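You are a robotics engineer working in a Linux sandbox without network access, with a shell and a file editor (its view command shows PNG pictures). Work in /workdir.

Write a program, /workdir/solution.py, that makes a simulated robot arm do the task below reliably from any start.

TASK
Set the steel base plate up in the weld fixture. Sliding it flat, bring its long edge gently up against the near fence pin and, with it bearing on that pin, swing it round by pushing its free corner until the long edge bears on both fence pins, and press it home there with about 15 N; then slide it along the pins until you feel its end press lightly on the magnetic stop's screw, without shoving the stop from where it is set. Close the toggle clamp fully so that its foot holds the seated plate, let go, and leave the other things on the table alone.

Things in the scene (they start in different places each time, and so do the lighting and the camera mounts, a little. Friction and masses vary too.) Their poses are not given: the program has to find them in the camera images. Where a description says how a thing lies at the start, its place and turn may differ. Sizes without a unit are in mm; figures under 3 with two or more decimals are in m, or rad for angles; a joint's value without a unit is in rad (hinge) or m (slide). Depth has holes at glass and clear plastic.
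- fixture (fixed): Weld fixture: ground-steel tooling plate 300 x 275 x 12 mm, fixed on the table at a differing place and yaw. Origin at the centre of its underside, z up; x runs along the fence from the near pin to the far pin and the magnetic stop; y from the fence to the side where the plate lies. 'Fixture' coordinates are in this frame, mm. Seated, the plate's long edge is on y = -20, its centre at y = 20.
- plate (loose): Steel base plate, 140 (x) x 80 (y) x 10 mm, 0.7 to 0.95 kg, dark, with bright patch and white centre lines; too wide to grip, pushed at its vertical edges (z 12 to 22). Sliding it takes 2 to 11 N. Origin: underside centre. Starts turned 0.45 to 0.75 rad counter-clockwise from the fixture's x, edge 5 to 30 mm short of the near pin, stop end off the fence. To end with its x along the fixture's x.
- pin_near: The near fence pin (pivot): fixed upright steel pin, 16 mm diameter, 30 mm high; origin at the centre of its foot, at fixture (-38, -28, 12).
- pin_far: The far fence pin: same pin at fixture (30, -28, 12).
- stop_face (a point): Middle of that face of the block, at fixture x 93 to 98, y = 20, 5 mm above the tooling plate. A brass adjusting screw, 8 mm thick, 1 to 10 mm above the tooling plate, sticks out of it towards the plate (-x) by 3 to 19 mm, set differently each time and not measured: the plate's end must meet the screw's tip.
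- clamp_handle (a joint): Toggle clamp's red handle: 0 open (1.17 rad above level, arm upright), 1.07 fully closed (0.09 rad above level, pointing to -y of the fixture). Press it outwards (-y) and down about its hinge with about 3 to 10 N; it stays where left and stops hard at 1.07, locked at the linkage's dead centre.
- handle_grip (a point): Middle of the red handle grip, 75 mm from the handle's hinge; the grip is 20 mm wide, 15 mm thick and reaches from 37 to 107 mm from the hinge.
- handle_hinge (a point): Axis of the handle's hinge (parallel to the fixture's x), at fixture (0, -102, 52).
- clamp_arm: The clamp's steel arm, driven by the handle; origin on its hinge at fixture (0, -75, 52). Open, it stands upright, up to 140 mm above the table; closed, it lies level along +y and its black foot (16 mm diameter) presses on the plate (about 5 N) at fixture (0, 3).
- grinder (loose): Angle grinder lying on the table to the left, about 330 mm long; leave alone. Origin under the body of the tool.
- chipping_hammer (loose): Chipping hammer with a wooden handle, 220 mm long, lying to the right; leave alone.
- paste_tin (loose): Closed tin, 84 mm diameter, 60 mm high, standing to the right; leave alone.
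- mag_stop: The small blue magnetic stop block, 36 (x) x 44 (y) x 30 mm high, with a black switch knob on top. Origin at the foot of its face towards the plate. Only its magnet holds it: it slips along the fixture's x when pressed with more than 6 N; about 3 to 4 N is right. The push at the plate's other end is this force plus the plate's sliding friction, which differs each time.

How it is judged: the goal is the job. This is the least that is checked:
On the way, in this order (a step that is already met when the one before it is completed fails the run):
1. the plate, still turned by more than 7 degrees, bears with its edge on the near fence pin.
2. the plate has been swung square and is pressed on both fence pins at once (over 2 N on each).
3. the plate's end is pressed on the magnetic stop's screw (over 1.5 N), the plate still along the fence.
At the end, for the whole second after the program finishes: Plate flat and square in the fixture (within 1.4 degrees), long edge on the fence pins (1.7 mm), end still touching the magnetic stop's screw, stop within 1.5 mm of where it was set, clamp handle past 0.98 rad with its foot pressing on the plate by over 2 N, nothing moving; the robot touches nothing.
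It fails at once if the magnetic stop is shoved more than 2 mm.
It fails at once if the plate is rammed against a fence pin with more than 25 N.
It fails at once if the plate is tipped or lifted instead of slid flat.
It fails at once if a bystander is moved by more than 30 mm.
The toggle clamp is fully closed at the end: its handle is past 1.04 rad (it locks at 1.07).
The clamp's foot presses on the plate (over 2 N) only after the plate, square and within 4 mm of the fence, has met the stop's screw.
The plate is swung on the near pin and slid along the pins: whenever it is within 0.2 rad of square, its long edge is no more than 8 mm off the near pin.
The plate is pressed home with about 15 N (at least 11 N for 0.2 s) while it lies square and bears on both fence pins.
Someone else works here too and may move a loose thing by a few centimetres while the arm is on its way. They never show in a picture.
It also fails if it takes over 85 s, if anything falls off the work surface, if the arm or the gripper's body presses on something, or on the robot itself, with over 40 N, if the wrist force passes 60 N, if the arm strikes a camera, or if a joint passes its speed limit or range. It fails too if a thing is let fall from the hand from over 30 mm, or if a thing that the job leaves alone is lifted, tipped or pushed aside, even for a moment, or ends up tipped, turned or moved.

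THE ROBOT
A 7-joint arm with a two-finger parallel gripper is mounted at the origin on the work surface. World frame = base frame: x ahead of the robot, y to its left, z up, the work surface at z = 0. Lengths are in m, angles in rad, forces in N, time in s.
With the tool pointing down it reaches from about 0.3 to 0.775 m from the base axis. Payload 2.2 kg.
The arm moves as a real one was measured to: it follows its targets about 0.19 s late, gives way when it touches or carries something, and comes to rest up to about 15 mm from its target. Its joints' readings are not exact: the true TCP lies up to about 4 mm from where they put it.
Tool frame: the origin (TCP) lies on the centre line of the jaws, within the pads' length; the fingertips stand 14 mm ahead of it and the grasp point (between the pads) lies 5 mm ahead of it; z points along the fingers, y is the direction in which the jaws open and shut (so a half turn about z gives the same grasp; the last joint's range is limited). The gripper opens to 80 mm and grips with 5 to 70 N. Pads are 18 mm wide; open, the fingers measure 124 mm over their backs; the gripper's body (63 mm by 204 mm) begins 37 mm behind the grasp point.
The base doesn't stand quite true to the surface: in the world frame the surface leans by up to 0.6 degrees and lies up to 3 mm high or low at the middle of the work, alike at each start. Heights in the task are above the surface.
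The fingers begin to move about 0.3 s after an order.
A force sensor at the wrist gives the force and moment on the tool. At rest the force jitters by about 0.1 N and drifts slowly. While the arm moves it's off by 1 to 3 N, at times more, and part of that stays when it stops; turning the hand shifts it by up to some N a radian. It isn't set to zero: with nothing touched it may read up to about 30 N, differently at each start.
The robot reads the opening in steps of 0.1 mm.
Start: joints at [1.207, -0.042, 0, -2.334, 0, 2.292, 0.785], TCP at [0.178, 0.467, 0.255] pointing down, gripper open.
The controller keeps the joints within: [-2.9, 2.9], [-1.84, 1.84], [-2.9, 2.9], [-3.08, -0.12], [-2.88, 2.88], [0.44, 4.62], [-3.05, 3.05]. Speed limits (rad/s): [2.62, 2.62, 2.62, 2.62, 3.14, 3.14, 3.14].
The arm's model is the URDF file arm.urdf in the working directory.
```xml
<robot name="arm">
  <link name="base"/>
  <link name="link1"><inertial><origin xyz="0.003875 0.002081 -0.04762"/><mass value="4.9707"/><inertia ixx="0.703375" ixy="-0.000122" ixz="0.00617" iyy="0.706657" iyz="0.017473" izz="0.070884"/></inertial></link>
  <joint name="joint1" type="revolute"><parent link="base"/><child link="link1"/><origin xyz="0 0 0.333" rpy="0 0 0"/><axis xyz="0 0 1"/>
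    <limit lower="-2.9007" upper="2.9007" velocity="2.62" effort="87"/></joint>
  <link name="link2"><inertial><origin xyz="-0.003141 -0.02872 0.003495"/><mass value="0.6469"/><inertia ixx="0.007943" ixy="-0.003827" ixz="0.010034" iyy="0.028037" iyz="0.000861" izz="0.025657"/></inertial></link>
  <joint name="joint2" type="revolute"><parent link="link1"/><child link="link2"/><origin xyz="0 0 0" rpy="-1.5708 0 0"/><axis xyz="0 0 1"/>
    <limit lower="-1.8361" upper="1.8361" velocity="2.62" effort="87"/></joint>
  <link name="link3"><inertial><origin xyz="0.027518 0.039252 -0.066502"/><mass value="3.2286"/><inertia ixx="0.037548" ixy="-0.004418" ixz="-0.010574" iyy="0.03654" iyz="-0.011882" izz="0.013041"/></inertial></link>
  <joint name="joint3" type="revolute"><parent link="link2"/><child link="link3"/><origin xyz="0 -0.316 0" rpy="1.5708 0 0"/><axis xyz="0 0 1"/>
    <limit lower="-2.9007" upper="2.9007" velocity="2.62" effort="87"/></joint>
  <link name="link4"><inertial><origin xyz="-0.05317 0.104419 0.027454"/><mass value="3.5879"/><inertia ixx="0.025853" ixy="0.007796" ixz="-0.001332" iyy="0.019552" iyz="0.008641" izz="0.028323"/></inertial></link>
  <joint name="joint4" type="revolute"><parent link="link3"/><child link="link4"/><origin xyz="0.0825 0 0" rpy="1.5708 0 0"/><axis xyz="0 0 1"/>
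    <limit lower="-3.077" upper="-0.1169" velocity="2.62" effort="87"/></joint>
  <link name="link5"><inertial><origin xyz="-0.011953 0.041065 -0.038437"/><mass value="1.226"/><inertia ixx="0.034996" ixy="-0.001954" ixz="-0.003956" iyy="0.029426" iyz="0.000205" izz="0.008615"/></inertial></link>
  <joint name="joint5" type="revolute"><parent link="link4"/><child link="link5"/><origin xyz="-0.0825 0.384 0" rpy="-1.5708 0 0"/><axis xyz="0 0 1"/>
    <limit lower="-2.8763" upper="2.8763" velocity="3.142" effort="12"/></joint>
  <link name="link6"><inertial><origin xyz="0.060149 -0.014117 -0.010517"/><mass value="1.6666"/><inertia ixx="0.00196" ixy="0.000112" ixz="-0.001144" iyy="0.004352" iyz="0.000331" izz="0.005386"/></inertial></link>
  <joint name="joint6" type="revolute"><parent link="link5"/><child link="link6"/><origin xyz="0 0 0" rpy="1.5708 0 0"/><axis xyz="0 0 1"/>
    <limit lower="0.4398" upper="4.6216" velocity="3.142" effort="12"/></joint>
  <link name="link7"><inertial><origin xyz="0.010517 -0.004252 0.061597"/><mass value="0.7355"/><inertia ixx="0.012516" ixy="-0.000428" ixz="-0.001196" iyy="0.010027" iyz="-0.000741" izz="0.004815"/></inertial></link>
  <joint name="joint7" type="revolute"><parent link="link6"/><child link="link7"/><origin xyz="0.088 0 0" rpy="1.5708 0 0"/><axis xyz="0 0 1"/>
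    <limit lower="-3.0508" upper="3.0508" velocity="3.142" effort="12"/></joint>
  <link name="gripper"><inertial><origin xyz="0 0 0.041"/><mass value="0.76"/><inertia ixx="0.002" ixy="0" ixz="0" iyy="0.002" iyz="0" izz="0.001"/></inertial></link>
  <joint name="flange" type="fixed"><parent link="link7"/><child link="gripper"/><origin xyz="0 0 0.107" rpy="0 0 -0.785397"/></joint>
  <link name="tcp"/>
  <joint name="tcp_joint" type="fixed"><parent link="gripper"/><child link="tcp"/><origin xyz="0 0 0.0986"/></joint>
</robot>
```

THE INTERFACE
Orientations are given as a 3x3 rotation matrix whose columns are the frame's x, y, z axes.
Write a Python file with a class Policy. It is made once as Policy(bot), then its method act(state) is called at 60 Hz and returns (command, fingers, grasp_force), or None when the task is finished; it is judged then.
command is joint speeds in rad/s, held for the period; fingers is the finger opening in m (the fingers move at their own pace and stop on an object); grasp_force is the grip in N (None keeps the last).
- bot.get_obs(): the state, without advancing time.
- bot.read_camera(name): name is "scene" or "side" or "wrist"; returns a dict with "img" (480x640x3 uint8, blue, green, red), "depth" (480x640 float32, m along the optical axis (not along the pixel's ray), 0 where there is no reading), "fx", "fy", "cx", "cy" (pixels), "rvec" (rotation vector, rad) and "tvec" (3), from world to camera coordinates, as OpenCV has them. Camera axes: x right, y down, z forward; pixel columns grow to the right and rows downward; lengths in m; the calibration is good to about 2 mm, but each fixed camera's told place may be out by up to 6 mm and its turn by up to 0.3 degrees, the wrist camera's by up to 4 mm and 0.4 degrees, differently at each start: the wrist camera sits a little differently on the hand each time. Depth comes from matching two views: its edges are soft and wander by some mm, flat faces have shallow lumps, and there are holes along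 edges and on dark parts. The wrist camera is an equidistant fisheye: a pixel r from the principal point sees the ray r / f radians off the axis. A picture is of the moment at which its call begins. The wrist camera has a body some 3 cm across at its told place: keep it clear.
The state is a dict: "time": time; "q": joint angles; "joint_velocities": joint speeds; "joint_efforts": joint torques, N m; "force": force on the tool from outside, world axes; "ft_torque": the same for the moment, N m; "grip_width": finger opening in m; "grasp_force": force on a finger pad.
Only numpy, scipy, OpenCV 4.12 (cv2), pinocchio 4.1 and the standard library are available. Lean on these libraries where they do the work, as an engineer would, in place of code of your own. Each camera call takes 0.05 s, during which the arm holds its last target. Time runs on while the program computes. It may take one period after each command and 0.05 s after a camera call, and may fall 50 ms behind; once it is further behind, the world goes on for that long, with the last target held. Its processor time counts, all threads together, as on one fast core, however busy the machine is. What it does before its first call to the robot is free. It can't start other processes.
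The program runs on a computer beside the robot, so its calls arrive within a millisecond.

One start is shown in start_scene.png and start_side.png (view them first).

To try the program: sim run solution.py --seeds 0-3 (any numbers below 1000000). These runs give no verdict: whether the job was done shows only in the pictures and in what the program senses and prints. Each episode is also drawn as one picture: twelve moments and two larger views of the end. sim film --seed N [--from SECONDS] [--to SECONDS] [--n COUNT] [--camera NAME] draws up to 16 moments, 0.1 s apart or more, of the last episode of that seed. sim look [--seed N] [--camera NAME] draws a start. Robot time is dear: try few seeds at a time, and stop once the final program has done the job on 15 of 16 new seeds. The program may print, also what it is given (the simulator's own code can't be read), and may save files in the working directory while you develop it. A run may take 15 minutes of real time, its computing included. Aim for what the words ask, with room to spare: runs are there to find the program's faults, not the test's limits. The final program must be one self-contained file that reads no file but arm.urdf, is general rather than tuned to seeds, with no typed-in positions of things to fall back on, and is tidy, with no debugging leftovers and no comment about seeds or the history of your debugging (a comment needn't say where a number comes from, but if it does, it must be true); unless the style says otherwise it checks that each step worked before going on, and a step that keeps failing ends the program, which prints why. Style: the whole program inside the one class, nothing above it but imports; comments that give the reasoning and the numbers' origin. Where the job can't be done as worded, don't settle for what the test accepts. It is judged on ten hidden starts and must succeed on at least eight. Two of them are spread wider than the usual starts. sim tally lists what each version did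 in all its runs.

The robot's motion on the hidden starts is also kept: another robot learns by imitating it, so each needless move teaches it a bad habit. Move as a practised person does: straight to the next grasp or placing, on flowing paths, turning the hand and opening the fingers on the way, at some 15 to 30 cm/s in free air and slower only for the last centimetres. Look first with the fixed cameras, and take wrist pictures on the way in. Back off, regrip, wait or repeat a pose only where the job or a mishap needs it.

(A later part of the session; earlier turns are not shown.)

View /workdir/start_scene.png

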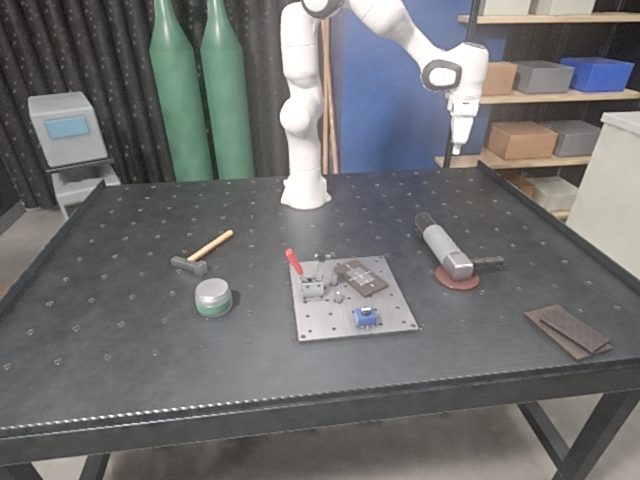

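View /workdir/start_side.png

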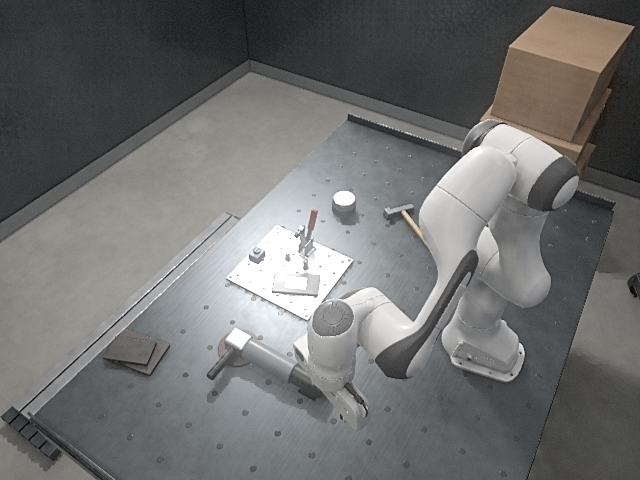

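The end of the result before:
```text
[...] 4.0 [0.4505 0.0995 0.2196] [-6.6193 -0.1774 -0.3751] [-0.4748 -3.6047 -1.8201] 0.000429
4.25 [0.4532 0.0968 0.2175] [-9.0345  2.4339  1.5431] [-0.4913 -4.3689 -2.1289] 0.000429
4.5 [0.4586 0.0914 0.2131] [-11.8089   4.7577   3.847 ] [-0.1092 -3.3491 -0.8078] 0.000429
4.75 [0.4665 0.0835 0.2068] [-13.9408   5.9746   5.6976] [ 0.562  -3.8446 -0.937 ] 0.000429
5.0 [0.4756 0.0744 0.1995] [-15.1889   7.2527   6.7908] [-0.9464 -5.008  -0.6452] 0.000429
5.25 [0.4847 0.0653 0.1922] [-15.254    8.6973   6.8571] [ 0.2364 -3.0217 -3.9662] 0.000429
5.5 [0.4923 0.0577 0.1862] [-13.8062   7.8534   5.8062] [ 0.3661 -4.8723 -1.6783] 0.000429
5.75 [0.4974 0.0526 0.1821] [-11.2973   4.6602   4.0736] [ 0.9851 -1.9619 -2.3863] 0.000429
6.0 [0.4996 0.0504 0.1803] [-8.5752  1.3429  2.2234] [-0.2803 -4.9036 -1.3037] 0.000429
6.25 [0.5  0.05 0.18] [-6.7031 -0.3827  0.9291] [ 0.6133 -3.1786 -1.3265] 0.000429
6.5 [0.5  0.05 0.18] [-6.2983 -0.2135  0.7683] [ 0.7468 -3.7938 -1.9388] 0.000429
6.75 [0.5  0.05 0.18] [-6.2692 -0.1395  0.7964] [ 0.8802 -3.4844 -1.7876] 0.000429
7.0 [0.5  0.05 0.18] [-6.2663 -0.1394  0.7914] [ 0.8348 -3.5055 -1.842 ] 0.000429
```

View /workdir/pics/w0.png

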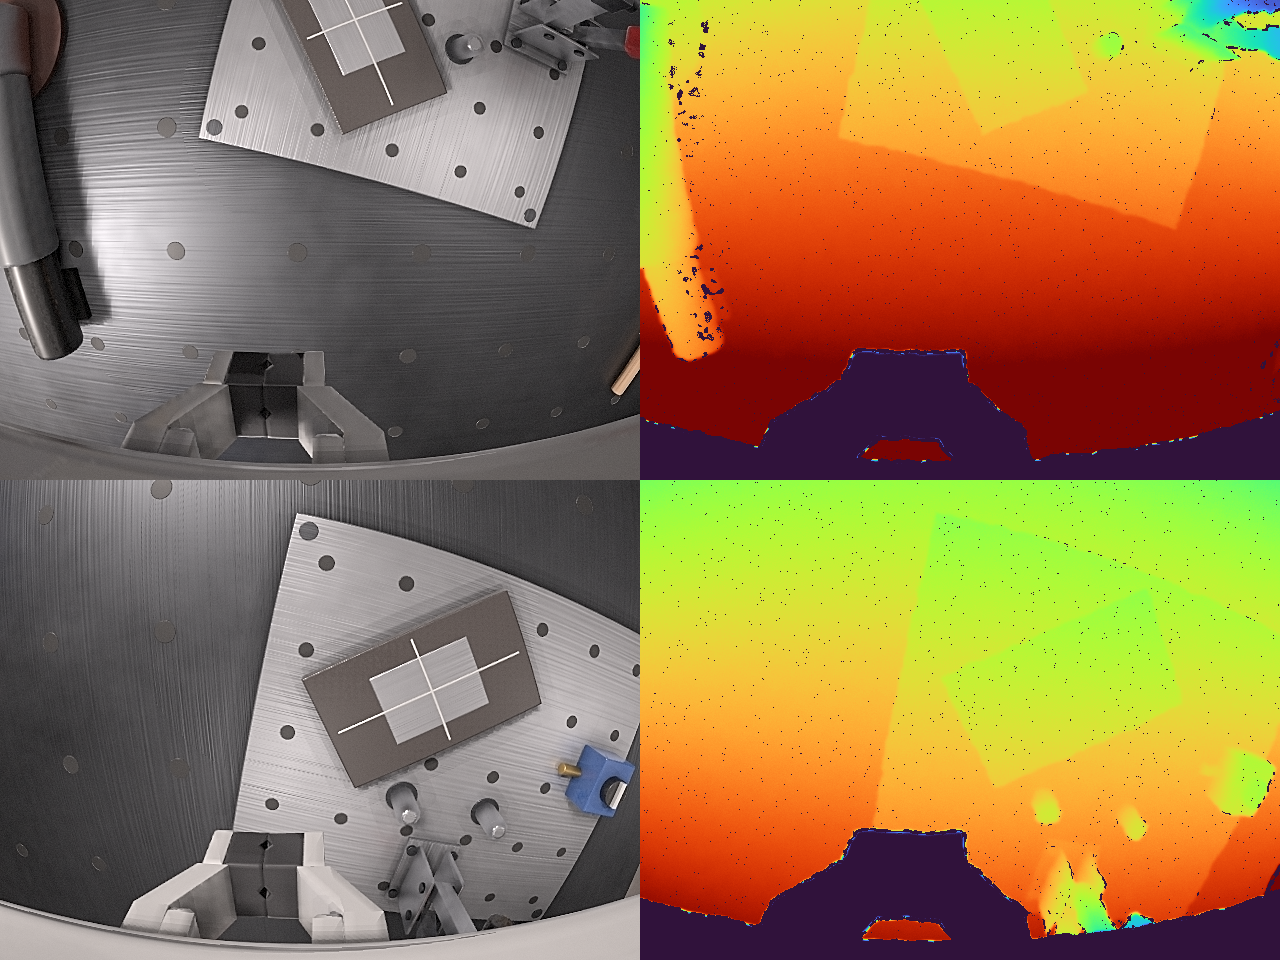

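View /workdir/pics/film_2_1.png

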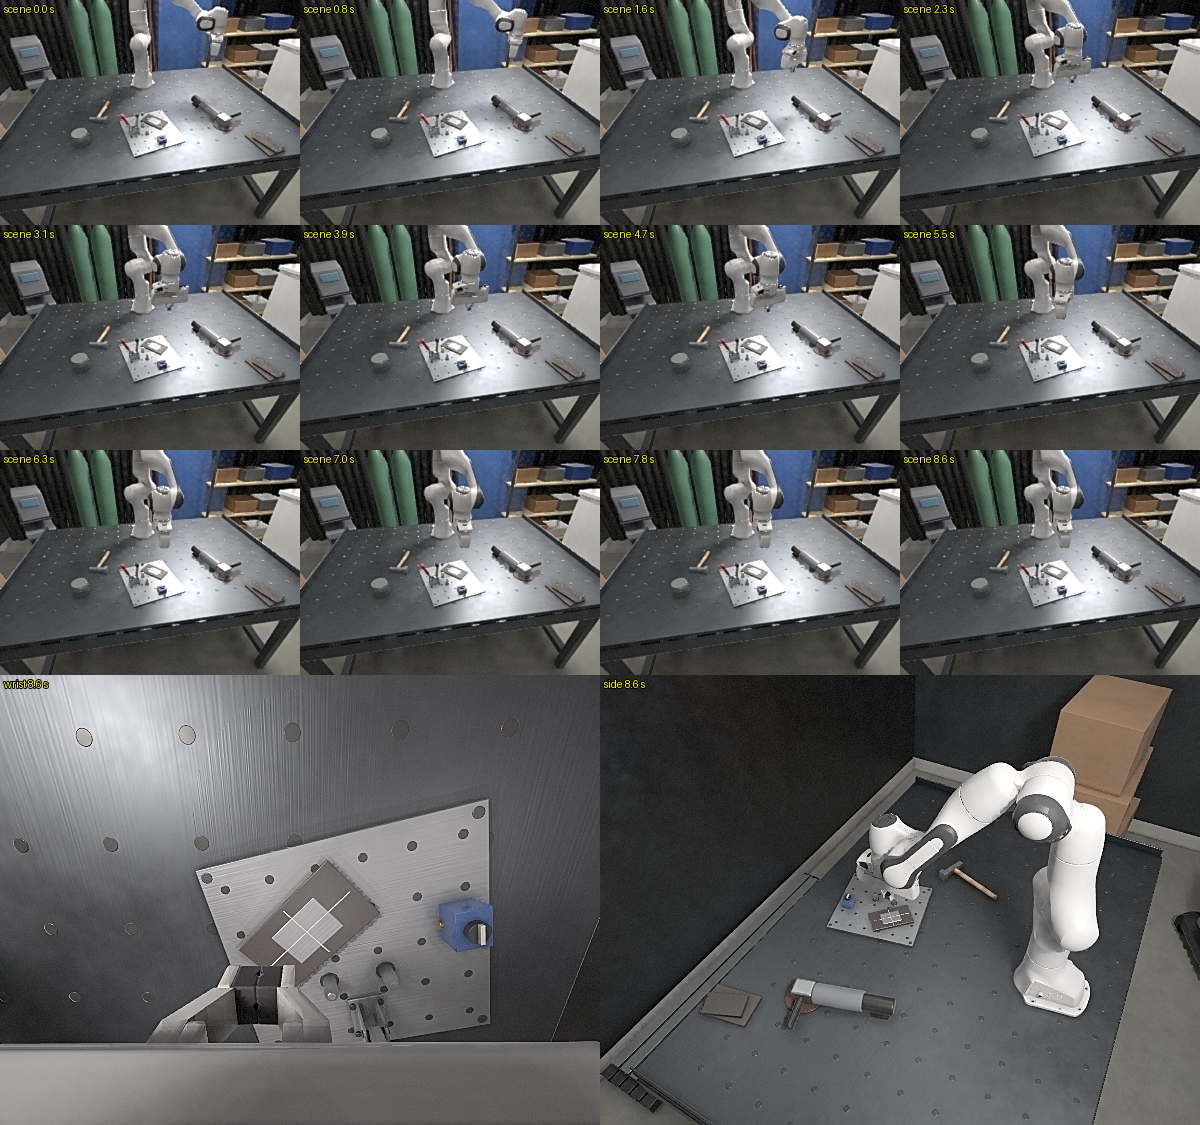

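```bash
cd /workdir; cat > u.py <<'E'
import pickle,numpy as np,cv2,pinocchio as pin
m=pin.buildModelFromUrdf('arm.urdf');d=m.createData();f=m.getFrameId('tcp')
np.set_printoptions(precision=4,suppress=True,linewidth=170)
def fk(q):
    pin.framesForwardKinematics(m,d,q); return d.oMf[f].copy()
def cloud(c,fish):
    v,u=np.mgrid[:480,:640];x=(u-c['cx'])/c['fx'];y=(v-c['cy'])/c['fy']
    if fish:
        r=np.hypot(x,y)+1e-9;k=np.tan(r)/r;x=x*k;y=y*k
    P=np.dstack([x,y,np.ones_like(x)])*c['depth'][...,None]
    R=cv2.Rodrigues(np.array(c['rvec']))[0]
    return (P-np.ravel(c['tvec']))@R
E
cat > v2.py <<'E'
from u import *
from scipy.spatial import cKDTree
rows=[]
for i in (0,1):
    r=pickle.load(open(f'd/cap_{i}.pkl','rb'))
    a=[];b=[]
    for k in ('scene','side','w2'):
        c=r[k];P=cloud(c,k[0]=='w');ok=c['depth']>0
        X,Y=np.meshgrid(np.linspace(.35,.8,450),np.linspace(.22,-.22,440))
        t=cKDTree(P[ok][:,:2]);dd,ii=t.query(np.c_[X.ravel(),Y.ravel()])
        Z=P[ok][ii,2].reshape(X.shape);I=c['img'][ok][ii].reshape(*X.shape,3)
        D=cv2.applyColorMap(np.clip((Z+.01)/.06*255,0,255).astype('u1'),cv2.COLORMAP_TURBO);D[dd.reshape(X.shape)>.004]=0
        a.append(I);b.append(D)
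    cv2.imwrite(f'pics/h{i}.png',np.vstack([np.hstack(a),np.hstack(b)]))
    c=r['w2'];P=cloud(c,1);M=fk(c['q']);T=(P-M.translation)@M.rotation
    print(c['depth'][350:470:10,200:330:10])
    for v in range(350,470,8):
        s=(c['depth'][v]>0)&(c['depth'][v]<.13)
        if s.any(): print(v,np.round(T[v][s].min(0)*1e3,1),np.round(T[v][s].max(0)*1e3,1))
cv2.imwrite('pics/f.png',np.vstack([cv2.resize(r[k]['img'][300:,:],None,fx=2,fy=2,interpolation=cv2.INTER_CUBIC) for k in ('w2','wrist')]+[np.hstack([cv2.resize(r['scene']['img'][70:170,400:528],None,fx=5,fy=5),cv2.resize(r['scene1']['img'][100:200,310:438],None,fx=5,fy=5)])]))
E
python3 v2.py
```

View /workdir/pics/h0.png

View /workdir/pics/h1.png

View /workdir/pics/f.png

```text
[[0.2992 0.2967 0.     0.1278 0.     0.     0.2475 0.     0.2763 0.2798 0.2729 0.     0.    ]
 [0.3011 0.     0.0957 0.0968 0.0972 0.0969 0.097  0.0972 0.0982 0.0976 0.0974 0.0972 0.0976]
 [0.3044 0.0962 0.0934 0.0925 0.0943 0.0934 0.094  0.0933 0.0933 0.0952 0.0933 0.0933 0.0935]
 [0.     0.0887 0.0884 0.0876 0.0884 0.0893 0.0896 0.0892 0.0906 0.0896 0.0892 0.0887 0.0884]
 [0.0839 0.0842 0.0857 0.088  0.0876 0.0879 0.0875 0.0886 0.0872 0.0872 0.0861 0.0854 0.0855]
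 [0.0808 0.0816 0.0852 0.0881 0.0891 0.0875 0.0888 0.0883 0.0889 0.0887 0.0859 0.0808 0.0818]
 [0.079  0.0823 0.085  0.089  0.0906 0.09   0.091  0.0912 0.0907 0.09   0.0879 0.0816 0.078 ]
 [0.0793 0.0826 0.0862 0.0885 0.0912 0.0918 0.0908 0.0909 0.0912 0.09   0.091  0.0851 0.0794]
 [0.0792 0.0831 0.0862 0.0885 0.0923 0.0919 0.0914 0.0929 0.0916 0.0912 0.0905 0.0846 0.0802]
 [0.0806 0.0834 0.0871 0.0915 0.     0.2708 0.3183 0.     0.     0.     0.     0.0839 0.0704]
 [0.0776 0.084  0.0888 0.3303 0.3331 0.3311 0.3317 0.3303 0.3311 0.3292 0.3285 0.09   0.066 ]
 [0.0551 0.0598 0.086  0.     0.     0.     0.     0.3273 0.     0.2356 0.3027 0.     0.0642]]
350 [ -9.2 -14.8  24.7] [ -3.9 -11.7  32.6]
358 [ -4.6 -17.1   4.4] [ 7.2 15.6 20.8]
366 [-16.  -22.8   0.9] [ 7.1 15.6 32.1]
374 [-17.  -23.3  -2.4] [ 7.3 16.1 28.8]
382 [  2.2 -14.5  -5.3] [ 7.6 15.5  0.3]
390 [  0.7 -17.   -9.1] [ 7.5 18.1  0.4]
398 [-24.7 -35.1 -12.5] [ 7.8 22.3 23.6]
406 [-17.8 -24.2 -17.2] [ 8.7 24.8 15. ]
414 [-14.2 -25.5 -30.8] [ 9.5 84.9  7.3]
422 [-23. -86. -38.] [15.9 78.2  7.6]
430 [-28.3 -49.9 -40. ] [ 16.1 104.3   1.3]
438 [-28.6 -47.2 -41.1] [16.5 85.2 11.7]
446 [-45.6 -62.5 -41.7] [16.3 74.7 16.4]
454 [-19.8 -45.1 -42.5] [16.3 74.6 -2.9]
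462 [-37.1 -46.1 -43.1] [16.5 75.   8.8]
[[0.     0.0991 0.1033 0.     0.     0.     0.     0.1083 0.1247 0.1019 0.1007 0.2684 0.2695]
 [0.0945 0.0959 0.096  0.0952 0.0959 0.0987 0.0958 0.0967 0.0955 0.096  0.0948 0.2242 0.2732]
 [0.0899 0.0908 0.0909 0.0927 0.092  0.0924 0.0914 0.0929 0.0931 0.0927 0.0926 0.     0.2754]
 [0.0863 0.0882 0.0867 0.0881 0.0896 0.0887 0.0884 0.0891 0.0896 0.089  0.0875 0.1822 0.2912]
 [0.0846 0.0874 0.0881 0.0887 0.0871 0.0878 0.0872 0.0883 0.0882 0.0847 0.085  0.0851 0.    ]
 [0.0855 0.0879 0.0894 0.0894 0.0897 0.0888 0.0884 0.089  0.0891 0.0829 0.0803 0.0802 0.0796]
 [0.0844 0.0883 0.0911 0.0899 0.0911 0.0927 0.0906 0.0902 0.0899 0.0842 0.0783 0.0772 0.0758]
 [0.0849 0.0869 0.0918 0.0913 0.0925 0.     0.0921 0.0917 0.0913 0.0855 0.0808 0.076  0.0737]
 [0.085  0.088  0.     0.     0.094  0.095  0.0978 0.0923 0.0928 0.0858 0.0713 0.0728 0.0718]
 [0.0852 0.0906 0.3272 0.3299 0.327  0.3116 0.3116 0.3107 0.3019 0.0802 0.0672 0.0669 0.0673]
 [0.0872 0.     0.3326 0.3317 0.3324 0.3245 0.3157 0.3158 0.3134 0.0788 0.066  0.0662 0.066 ]
 [0.0534 0.055  0.0543 0.0571 0.0566 0.056  0.0576 0.0634 0.0749 0.0588 0.0569 0.0564 0.0567]]
350 [ -9.8 -18.1   7.1] [ 7.6 10.7 34. ]
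358 [ -4.8 -22.8   2.8] [ 7.9 11.3 22. ]
366 [  0.2 -20.   -0.3] [ 8.  11.5  9.5]
374 [-15.5 -28.7  -4.7] [ 8.5 11.8 26.2]
382 [ -2.1 -22.5  -7. ] [ 7.9 11.8  7.2]
390 [-15.  -35.3 -10.9] [ 8.5 14.1 15.9]
398 [-15.2 -26.7 -14.6] [ 9.  17.5 16. ]
406 [-24.7 -48.1 -18.1] [ 9.2 17.9 17.1]
414 [-30.2 -32.1 -36. ] [ 15.6 118.1  24.9]
422 [-31.6 -67.6 -38.9] [17.1 76.4 14.4]
430 [-25.9 -71.3 -40.6] [17.3 73.   8.7]
438 [-28.4 -43.2 -41.2] [17.2 79.7 11.5]
446 [-31.7 -44.4 -41.8] [17.5 73.9 11. ]
454 [-24.8 -46.2 -42.4] [17.  75.  -0.2]
462 [  8.9 -44.5 -43. ] [ 17.2  75.5 -34.5]
```

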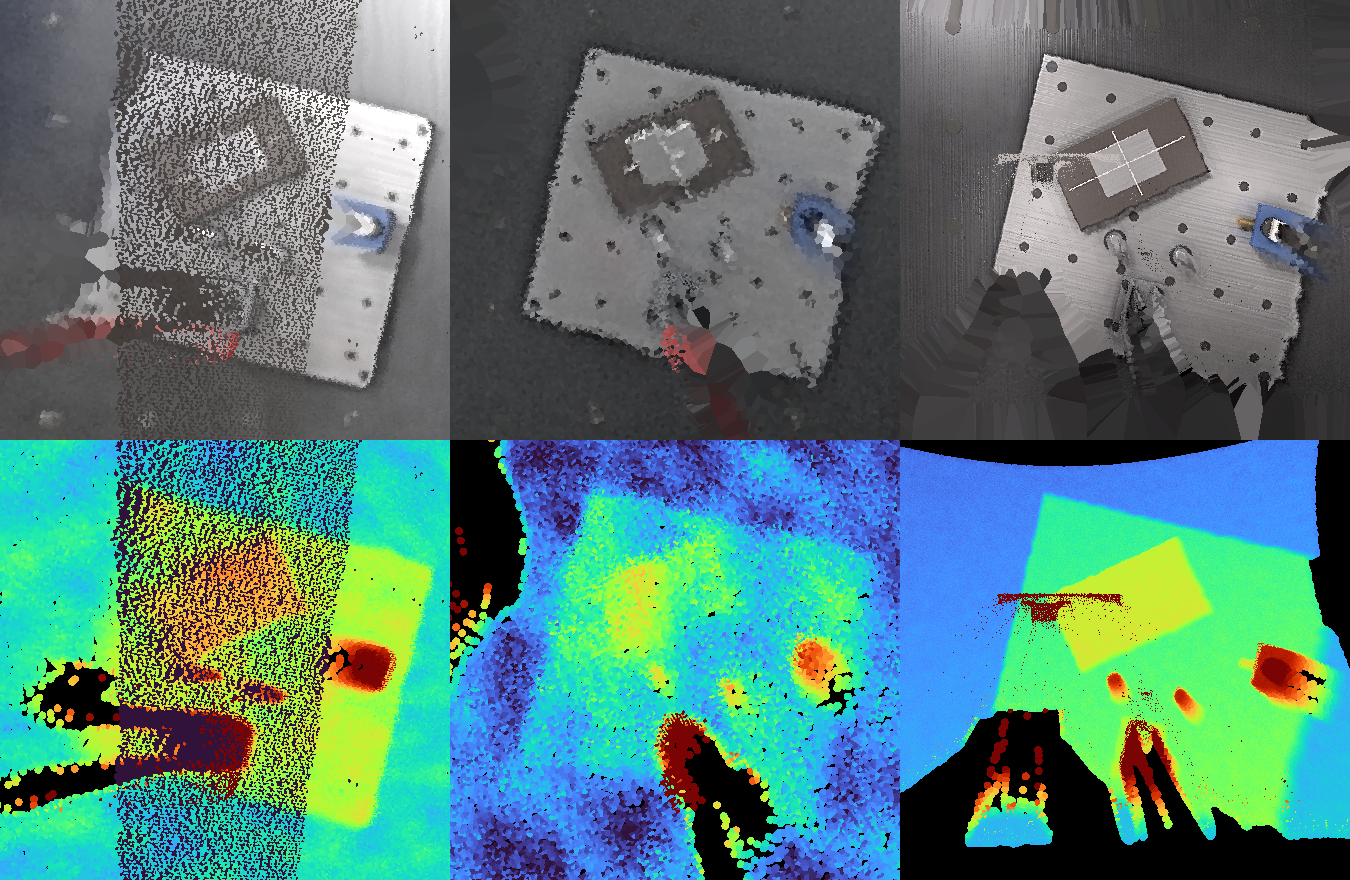

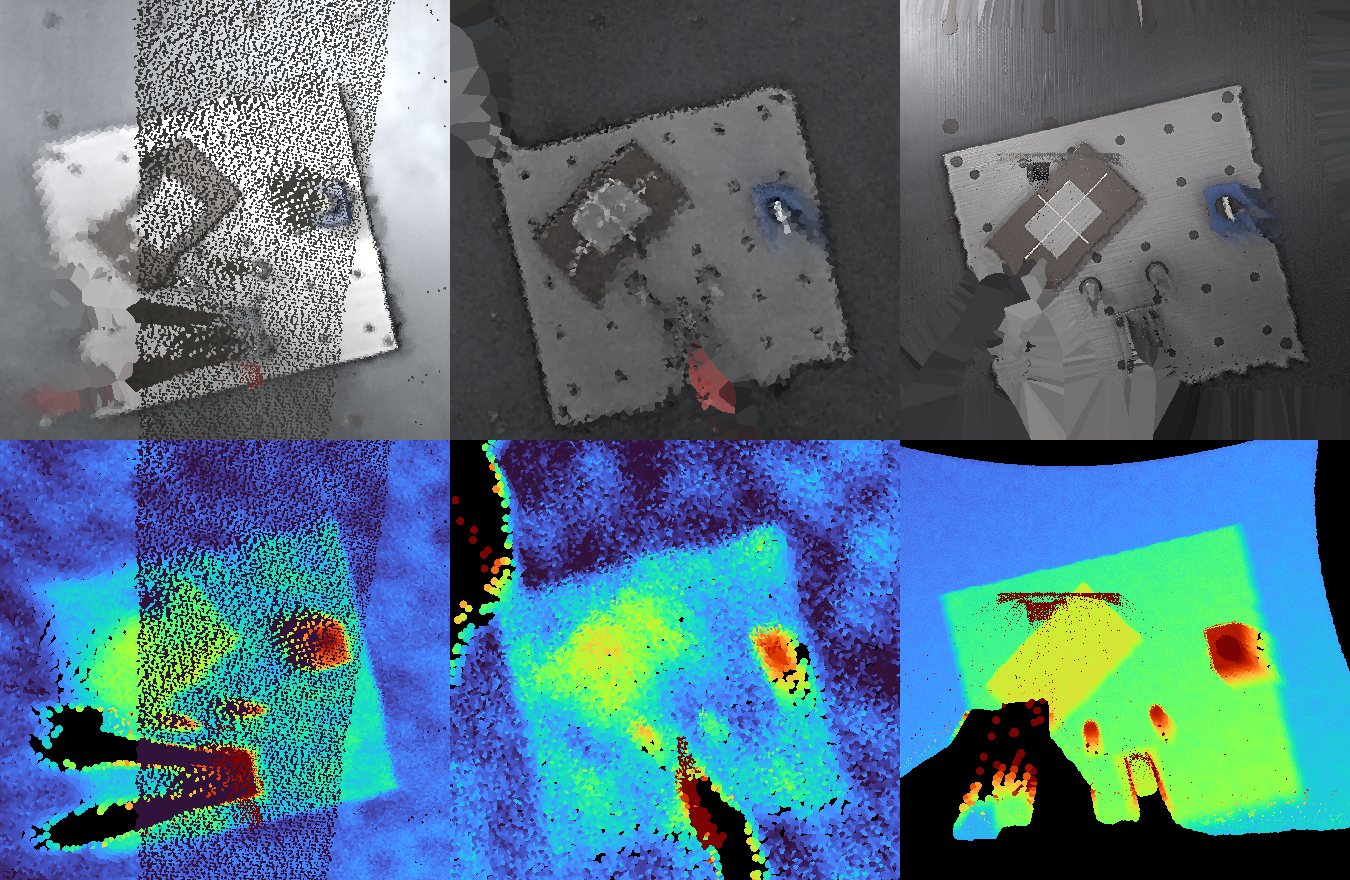

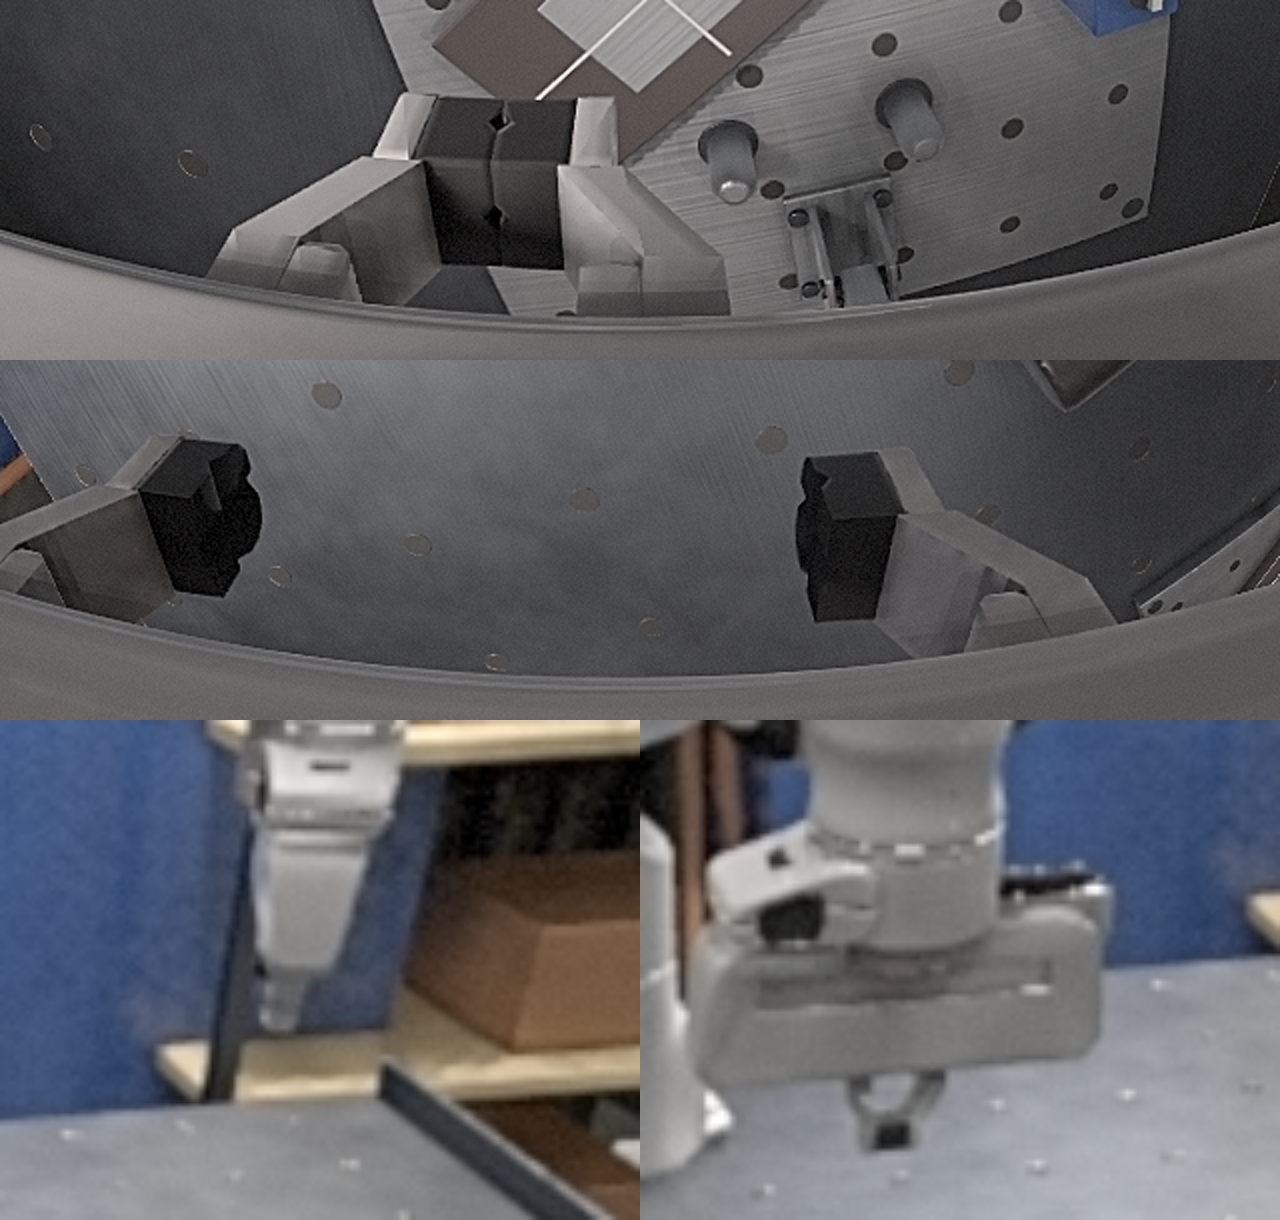

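```bash
cd /workdir; cat > a.py <<'E'
from u import *
r=pickle.load(open('d/cap_0.pkl','rb'));L=r['log']
t=np.array([s['time'] for s,_ in L]);q=np.array([s['q'] for s,_ in L]);v=np.array([s['joint_velocities'] for s,_ in L]);tau=np.array([s['joint_efforts'] for s,_ in L]);qc=np.array([c for _,c in L])
F=np.array([s['force'] for s,_ in L]);T=np.array([s['ft_torque'] for s,_ in L])
g=np.array([pin.computeGeneralizedGravity(m,d,x).copy() for x in q])
for i in range(0,len(t),12): print(round(t[i],2),np.round((qc[i]-q[i])*1e3,1),np.round(v[i],2),np.round(tau[i]-g[i],2),np.round(T[i],3))
print(np.round(F[60:100],2).T, np.round(T[60:100],3).T)
print(np.round(F[400:],2).T)
E
python3 a.py
cat > v3.py <<'E'
from u import *
out=[]
for i in (0,1):
    r=pickle.load(open(f'd/cap_{i}.pkl','rb'));c=r['w2'];P=cloud(c,1)
    z=P[...,2];s=(z>.008)&(z<.017)&(c['depth']>.15)
    s=cv2.erode(s.astype('u1'),np.ones((5,5)))>0
    A=np.c_[P[s][:,:2]-[.55,0],np.ones(s.sum())];w=np.linalg.lstsq(A,z[s],rcond=None)[0];print(w,np.std(A@w-z[s]))
    h=z-((P[...,:2]-[.55,0])@w[:2]+w[2])
    print([ (lo,np.median(h[(h>lo)&(h<hi)&(c['depth']>.15)])) for lo,hi in((-.018,-.006),(.006,.014))])
    X,Y=np.meshgrid(np.arange(.35,.8,.0005),np.arange(.22,-.22,-.0005))
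    W=np.dstack([X,Y,(X-.55)*w[0]+Y*w[1]+w[2]]);R=cv2.Rodrigues(np.array(c['rvec']))[0];C=W@R.T+np.ravel(c['tvec'])
    rr=np.hypot(C[...,0],C[...,1]);k=np.arctan2(rr,C[...,2])/rr
    I=cv2.remap(c['img'],(C[...,0]*k*c['fx']+c['cx']).astype('f4'),(C[...,1]*k*c['fx']+c['cy']).astype('f4'),cv2.INTER_LINEAR)
    out.append(I)
    b=(P[...,0]>.68)&(c['depth']>.15);print('stop top',np.percentile(h[b],[90,95,99,99.9]))
cv2.imwrite('pics/o.png',np.hstack(out))
E
python3 v3.py
```

View /workdir/pics/o.png

```text
0.0 [-0. -0. -0. -0. -0.  0.  0.] [-0.  0. -0.  0.  0.  0.  0.] [ 0.14 -0.08  0.17  0.32 -0.01  0.04  0.03] [ 0.1   -0.136 -0.051]
0.35 [-2.3 -3.6 -2.1 -4.9 -0.1  1.3  2.6] [ 0. -0. -0.  0.  0. -0. -0.] [-0.01 -0.13 -0.    0.19  0.    0.02  0.02] [ 0.096 -0.129 -0.044]
0.55 [-13.4 -22.  -12.9 -27.9  -1.1   7.8  15.8] [-0.02  0.   -0.02 -0.03  0.    0.    0.  ] [-1.34 -0.73 -1.39 -0.07  0.07  0.12  0.32] [ 0.14  -0.097 -0.036]
0.75 [-30.6 -58.1 -26.9 -66.5  -5.3  20.6  34.4] [-0.09 -0.04 -0.1  -0.1   0.    0.    0.08] [-1.71 -2.48 -1.71 -0.11 -0.03  0.51  0.38] [ 0.187 -0.096 -0.035]
0.95 [-49.9 -87.7 -40.7 -98.5 -16.6  36.   52.6] [-0.19 -0.18 -0.17 -0.24  0.    0.03  0.14] [-1.73 -2.56 -1.71 -0.14 -0.39  0.78  0.38] [ 0.191 -0.118 -0.034]
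1.15 [ -70.8  -93.2  -53.4 -105.2  -33.1   41.6   66.5] [-0.3  -0.26 -0.25 -0.33 -0.07  0.07  0.2 ] [-1.68 -2.01 -1.58 -0.14 -0.66  0.75  0.38] [ 0.174 -0.139 -0.055]
1.35 [-87.4 -75.  -62.9 -85.3 -41.2  41.4  70. ] [-0.41 -0.24 -0.32 -0.31 -0.13  0.08  0.22] [-1.35 -1.6  -1.28  0.07 -0.61  0.81  0.35] [ 0.148 -0.143 -0.051]
1.55 [-90.6 -39.5 -67.2 -48.2 -39.   39.   66.1] [-0.46 -0.13 -0.35 -0.19 -0.14  0.08  0.19] [-0.87 -1.31 -0.9   0.21 -0.58  0.79  0.38] [ 0.107 -0.172 -0.044]
1.75 [-77.2  -0.9 -64.7  -9.2 -26.2  35.1  57.9] [-0.44 -0.   -0.35 -0.04 -0.09  0.07  0.15] [-0.39 -1.06 -0.5   0.25 -0.57  0.82  0.36] [ 0.071 -0.203 -0.038]
1.95 [-54.2  39.3 -54.   26.6  -9.5  29.6  47.4] [-0.35  0.03 -0.31  0.   -0.01  0.09  0.11] [ 0.04  0.49 -0.11  1.22 -0.6   0.83  0.31] [ 0.039 -0.195 -0.043]
2.15 [-31.   59.3 -37.5  48.8   5.6  19.4  35.5] [-0.23  0.15 -0.23  0.12 -0.    0.05  0.09] [ 0.27  0.36  0.08  1.66 -0.04  0.87  0.34] [-0.004 -0.15  -0.03 ]
2.35 [-14.   48.  -20.3  40.6  17.5  14.7  21.8] [-0.12  0.18 -0.14  0.15  0.    0.02  0.07] [ 0.2  -0.13  0.08  1.36  0.59  0.8   0.33] [-0.    -0.154 -0.033]
2.55 [-3.4 26.1 -7.3 22.8 21.2 13.3 10.8] [-0.04  0.11 -0.05  0.09  0.01  0.    0.04] [ 0.03 -0.43 -0.1   1.35  0.92  0.81  0.31] [ 0.021 -0.156 -0.03 ]
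2.75 [-0.4 13.1 -2.9 12.3 19.1 13.3  4.9] [0.   0.03 0.   0.02 0.01 0.   0.02] [-0.41 -0.33 -0.48  1.45  0.92  0.78  0.33] [ 0.064 -0.124 -0.021]
2.95 [-0.4 11.1 -2.9 10.6 18.8 13.3  2.3] [-0.    0.   -0.    0.    0.    0.    0.01] [-0.42 -0.16 -0.52  1.45  0.97  0.8   0.34] [ 0.083 -0.126 -0.024]
3.15 [-0.4 11.1 -2.9 10.6 18.8 13.3  1.8] [-0. -0. -0.  0.  0. -0.  0.] [-0.44 -0.18 -0.52  1.47  0.97  0.81  0.33] [ 0.078 -0.129 -0.024]
3.35 [-0.4 11.1 -2.9 10.5 18.8 13.3  1.8] [-0. -0.  0. -0. -0. -0.  0.] [-0.42 -0.2  -0.55  1.51  0.93  0.81  0.34] [ 0.079 -0.134 -0.028]
3.55 [-0.4 11.1 -2.9 10.6 18.8 13.3  1.7] [-0. -0. -0. -0. -0.  0.  0.] [-0.42 -0.17 -0.55  1.49  0.96  0.79  0.34] [ 0.067 -0.11  -0.02 ]
3.85 [-0.3 11.3 -3.  10.6 18.9 13.4  0. ] [-0. -0. -0.  0.  0. -0. -0.] [-0.41 -0.21 -0.55  1.54  0.97  0.79  0.33] [ 0.081 -0.126 -0.02 ]
4.05 [  0.5  14.4  -5.9  12.1  20.4  14.9 -27.8] [ 0.  0. -0.  0. -0.  0.  0.] [-0.31 -0.11 -0.5   1.51  0.85  0.83  0.02] [ 0.076 -0.129 -0.026]
4.25 [  2.8  22.6 -13.9  15.9  25.4  18.8 -98.8] [-0.    0.02 -0.    0.01  0.    0.01 -0.2 ] [-0.3   0.06 -0.86  1.48  0.81  0.84 -0.45] [ 0.096 -0.131 -0.043]
4.45 [   5.9   32.6  -22.2   21.1   33.8   21.9 -171.5] [-0.    0.05 -0.05  0.02  0.03  0.03 -0.55] [-0.17  0.15 -0.89  1.47  0.97  0.81 -0.43] [ 0.088 -0.122 -0.035]
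4.65 [   7.7   42.1  -25.9   26.4   40.4   23.9 -234.9] [-0.    0.09 -0.07  0.04  0.06  0.05 -0.88] [ 0.04  0.22 -0.77  1.45  0.91  0.81 -0.46] [ 0.097 -0.109 -0.043]
4.85 [   5.5   49.8  -24.8   31.    46.    24.4 -282.4] [-0.    0.13 -0.08  0.06  0.1   0.06 -1.14] [ 0.07  0.2  -0.74  1.45  0.9   0.77 -0.43] [ 0.084 -0.127 -0.052]
5.05 [  -2.8   54.1  -17.5   34.2   49.6   23.3 -306.6] [-0.    0.15 -0.08  0.08  0.12  0.06 -1.3 ] [-0.32  0.18 -0.65  1.42  0.86  0.78 -0.36] [ 0.082 -0.121 -0.052]
5.25 [ -15.2   54.    -6.2   35.2   49.4   21.  -303. ] [-0.03  0.17 -0.04  0.09  0.13  0.06 -1.33] [-0.83  0.13 -0.73  1.41  0.83  0.73 -0.37] [ 0.081 -0.125 -0.041]
5.45 [ -20.8   49.2    1.1   33.6   45.4   18.1 -270.3] [-0.08  0.16 -0.    0.09  0.13  0.05 -1.23] [-0.67  0.02 -0.63  1.38  0.8   0.76 -0.35] [ 0.083 -0.152 -0.05 ]
5.65 [ -22.5   41.     7.9   29.7   39.1   15.6 -214.2] [-0.07  0.13  0.    0.08  0.1   0.03 -1.01] [-0.55 -0.06 -0.09  1.38  0.77  0.75 -0.29] [ 0.086 -0.141 -0.033]
5.85 [ -22.2   31.3   13.4   24.1   32.2   13.8 -146.1] [-0.05  0.09  0.    0.06  0.07  0.02 -0.71] [-0.49 -0.09  0.48  1.35  0.75  0.74 -0.26] [ 0.102 -0.154 -0.038]
6.05 [-20.   22.1  16.1  18.2  26.3  12.7 -81.2] [-0.03  0.05  0.    0.03  0.03  0.01 -0.39] [-0.49 -0.07  0.83  1.38  0.71  0.78 -0.25] [ 0.102 -0.132 -0.043]
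6.25 [-17.4  15.9  15.9  13.8  22.7  12.3 -38. ] [-0.01  0.02  0.01  0.01  0.01  0.   -0.13] [-0.56 -0.    0.84  1.41  0.74  0.79 -0.31] [ 0.099 -0.156 -0.037]
6.45 [-16.8  14.3  15.1  12.5  22.2  12.3 -26.2] [-0.   -0.    0.    0.    0.   -0.   -0.02] [-0.63  0.1   0.75  1.36  0.74  0.76 -0.3 ] [ 0.12  -0.136 -0.051]
6.65 [-16.8  14.4  14.8  12.4  22.2  12.3 -24.4] [ 0. -0. -0.  0.  0.  0. -0.] [-0.61  0.13  0.76  1.38  0.73  0.74 -0.31] [ 0.117 -0.14  -0.042]
6.85 [-16.9  14.3  14.8  12.4  22.2  12.3 -24.1] [ 0.  0.  0. -0.  0.  0. -0.] [-0.62  0.09  0.77  1.42  0.76  0.7  -0.32] [ 0.121 -0.135 -0.048]
7.05 [-16.8  14.3  14.8  12.4  22.2  12.3 -24. ] [-0.  0. -0. -0.  0.  0. -0.] [-0.63  0.1   0.76  1.38  0.74  0.77 -0.33] [ 0.108 -0.145 -0.05 ]
[[ 3.21  3.07  2.89  3.9   4.11  2.42  1.74  1.44  0.39  0.05  0.01  0.16  1.45  2.32  3.76  2.6   1.66  3.48  2.48  3.04  3.6   3.56  3.92  1.42  2.45  1.59  2.55
   3.07  2.26  3.38  3.44  4.31  2.48  3.03  3.99  4.87  3.11  2.49  0.25  1.86]
 [ 4.82  4.3   3.86  6.3   5.32  5.41  4.71  4.91  4.77  4.12  4.38  4.94  6.35  7.66  6.99  7.    4.26  2.49  1.96  3.98  5.    6.05  6.07  5.45  5.54  4.16  5.48
   5.71  5.7   3.9   5.21  2.36  3.46  3.95  6.24  5.21  5.35  6.64  4.79  4.67]
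 [-7.06 -8.19 -6.9  -7.77 -8.59 -7.3  -6.88 -7.17 -6.5  -7.54 -8.07 -7.79 -9.96 -8.52 -6.56 -7.94 -9.13 -7.91 -7.26 -7.74 -5.83 -7.11 -7.55 -8.08 -6.44 -6.86 -6.23
  -6.16 -5.71 -4.9  -4.9  -6.62 -7.62 -7.25 -7.32 -7.07 -7.97 -8.64 -8.03 -7.95]] [[ 0.174  0.197  0.192  0.182  0.17   0.159  0.153  0.164  0.163  0.162  0.156  0.155  0.148  0.152  0.15   0.157  0.137  0.147  0.121  0.136  0.129  0.123  0.129
   0.107  0.107  0.107  0.104  0.099  0.097  0.087  0.09   0.098  0.076  0.079  0.085  0.073  0.071  0.067  0.075  0.047]
 [-0.139 -0.133 -0.141 -0.142 -0.159 -0.145 -0.142 -0.14  -0.136 -0.143 -0.15  -0.148 -0.143 -0.146 -0.165 -0.151 -0.154 -0.15  -0.161 -0.156 -0.164 -0.152 -0.161
  -0.162 -0.172 -0.171 -0.177 -0.187 -0.171 -0.171 -0.178 -0.158 -0.176 -0.168 -0.184 -0.183 -0.203 -0.18  -0.192 -0.201]
 [-0.055 -0.039 -0.051 -0.044 -0.039 -0.034 -0.053 -0.046 -0.037 -0.041 -0.034 -0.048 -0.051 -0.042 -0.04  -0.048 -0.039 -0.042 -0.043 -0.044 -0.039 -0.038 -0.04
  -0.03  -0.044 -0.045 -0.041 -0.042 -0.038 -0.048 -0.039 -0.036 -0.033 -0.035 -0.039 -0.052 -0.038 -0.04  -0.046 -0.033]]
[[ 1.59  1.73  1.63  1.5   1.64  1.67  1.63  1.81  1.77  1.7   1.89  1.68  1.72  1.57  1.57  1.7   1.5   1.72  1.56  1.73]
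 [ 4.34  4.45  4.51  4.33  4.47  4.69  4.46  4.22  4.31  4.41  4.39  4.59  4.38  4.4   4.4   4.47  4.54  4.56  4.38  4.47]
 [-7.02 -6.85 -6.84 -6.97 -6.91 -6.99 -6.98 -7.   -6.89 -6.93 -7.1  -6.97 -6.97 -7.06 -7.12 -6.91 -6.93 -7.07 -6.98 -6.9 ]]
[ 0.0051 -0.0152  0.0145] 0.0006851523048760773
[(-0.018, np.float64(-0.011991219639282324)), (0.006, np.float64(0.010087051149723017))]
stop top [0.0019 0.0263 0.0374 0.0418]
[ 0.0092 -0.0154  0.0147] 0.0006887455570808912
[(-0.018, np.float64(-0.011976331140572774)), (0.006, np.float64(0.010079441196222066))]
stop top [0.0003 0.0009 0.0302 0.0391]
```

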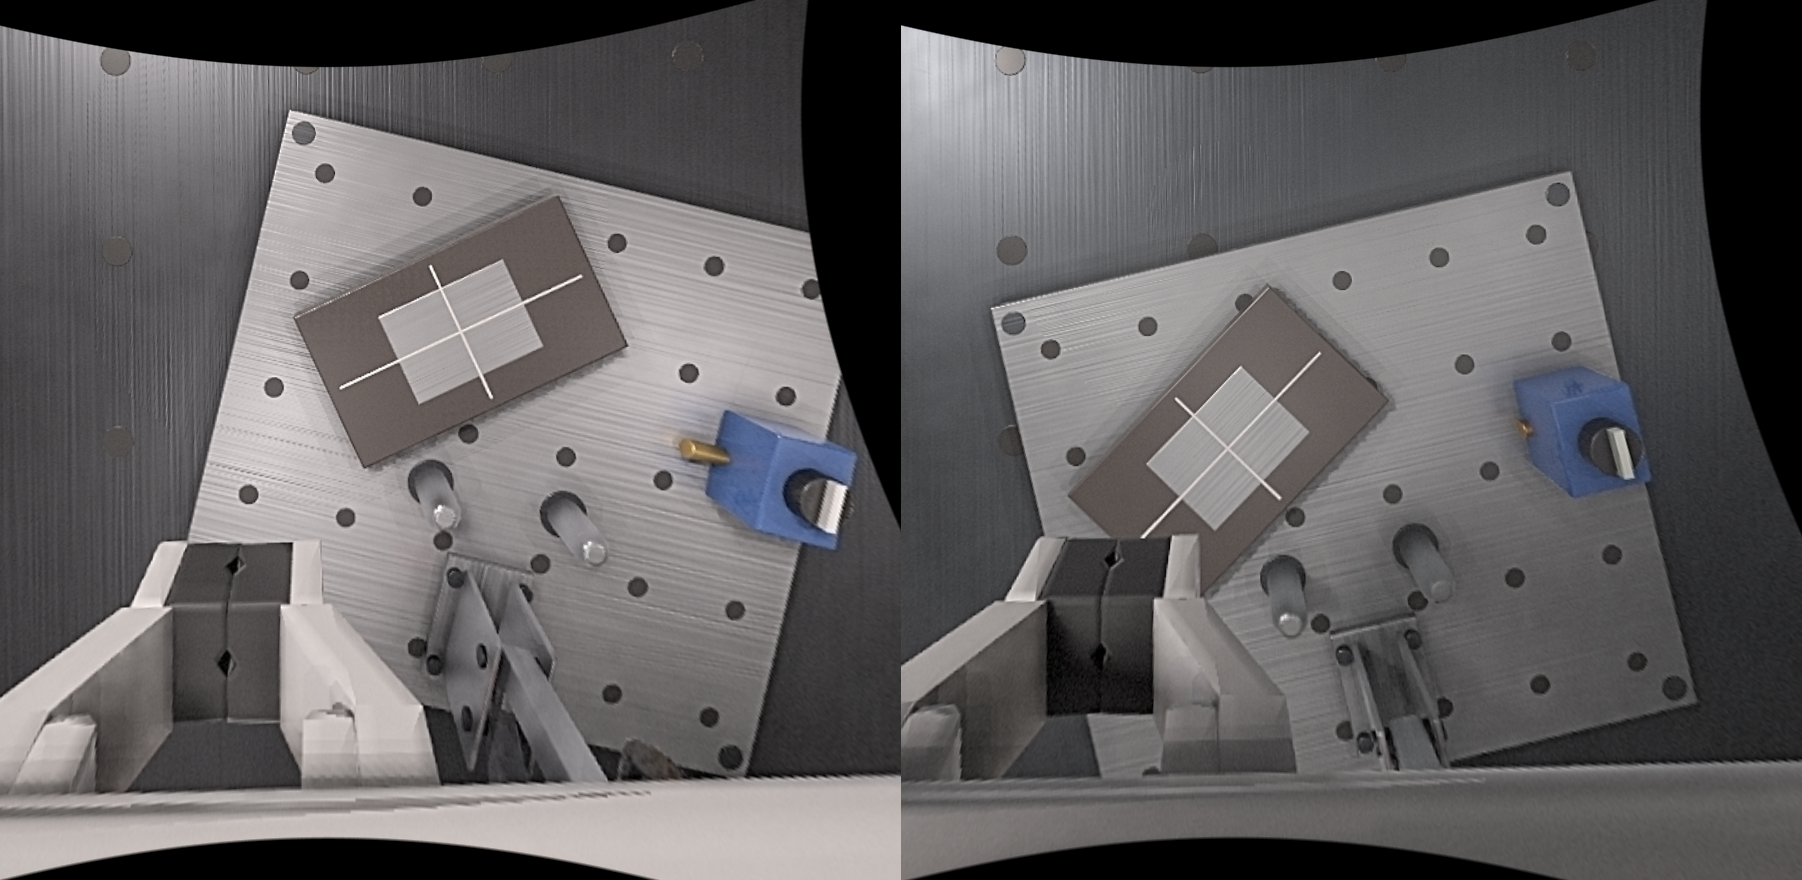

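```bash
cd /workdir; cat > a2.py <<'E'
from u import *
from scipy.optimize import least_squares
r=pickle.load(open('d/cap_0.pkl','rb'));L=r['log']
t=np.array([s['time'] for s,_ in L]);q=np.array([s['q'] for s,_ in L]);v=np.array([s['joint_velocities'] for s,_ in L]);tau=np.array([s['joint_efforts'] for s,_ in L]);qc=np.array([c for _,c in L])
t[0]=.15
g=np.array([pin.computeGeneralizedGravity(m,d,x).copy() for x in q])
J=np.array([pin.computeFrameJacobian(m,d,x,f,pin.LOCAL_WORLD_ALIGNED).copy() for x in q])
y=tau-g
def res(p):
    qd=np.array([np.interp(t-p[0],t,qc[:,j]) for j in range(7)]).T
    e=qd-q
    Kx=np.r_[[p[15]]*3,[p[16]]*3];Dx=np.r_[[p[17]]*3,[p[18]]*3]
    u=p[1:8]*e-p[8:15]*v+np.einsum('nij,ni->nj',J,Kx*np.einsum('nij,nj->ni',J,e)-Dx*np.einsum('nij,nj->ni',J,v))
    return (u+p[19:26]-y).ravel()
p=least_squares(res,np.r_[.05,40,30,50,25,35,25,10,4,6,5,5,3,2,1,400,15,37,2,np.zeros(7)]).x
print(p,res(p).reshape(-1,7).std(0))
E
python3 a2.py
```

```text
[  0.0682  35.8174  38.0734  53.781   19.0981  30.7519  29.7333  10.0009   4.6298   7.352    6.2869   4.0637   3.7161   3.923    1.3275 291.5026  15.1344  31.7789
   2.2173  -0.0304  -0.108   -0.012    0.179    0.0765  -0.1312   0.0187] [0.0818 0.0339 0.0746 0.0772 0.0499 0.0771 0.043 ]
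```

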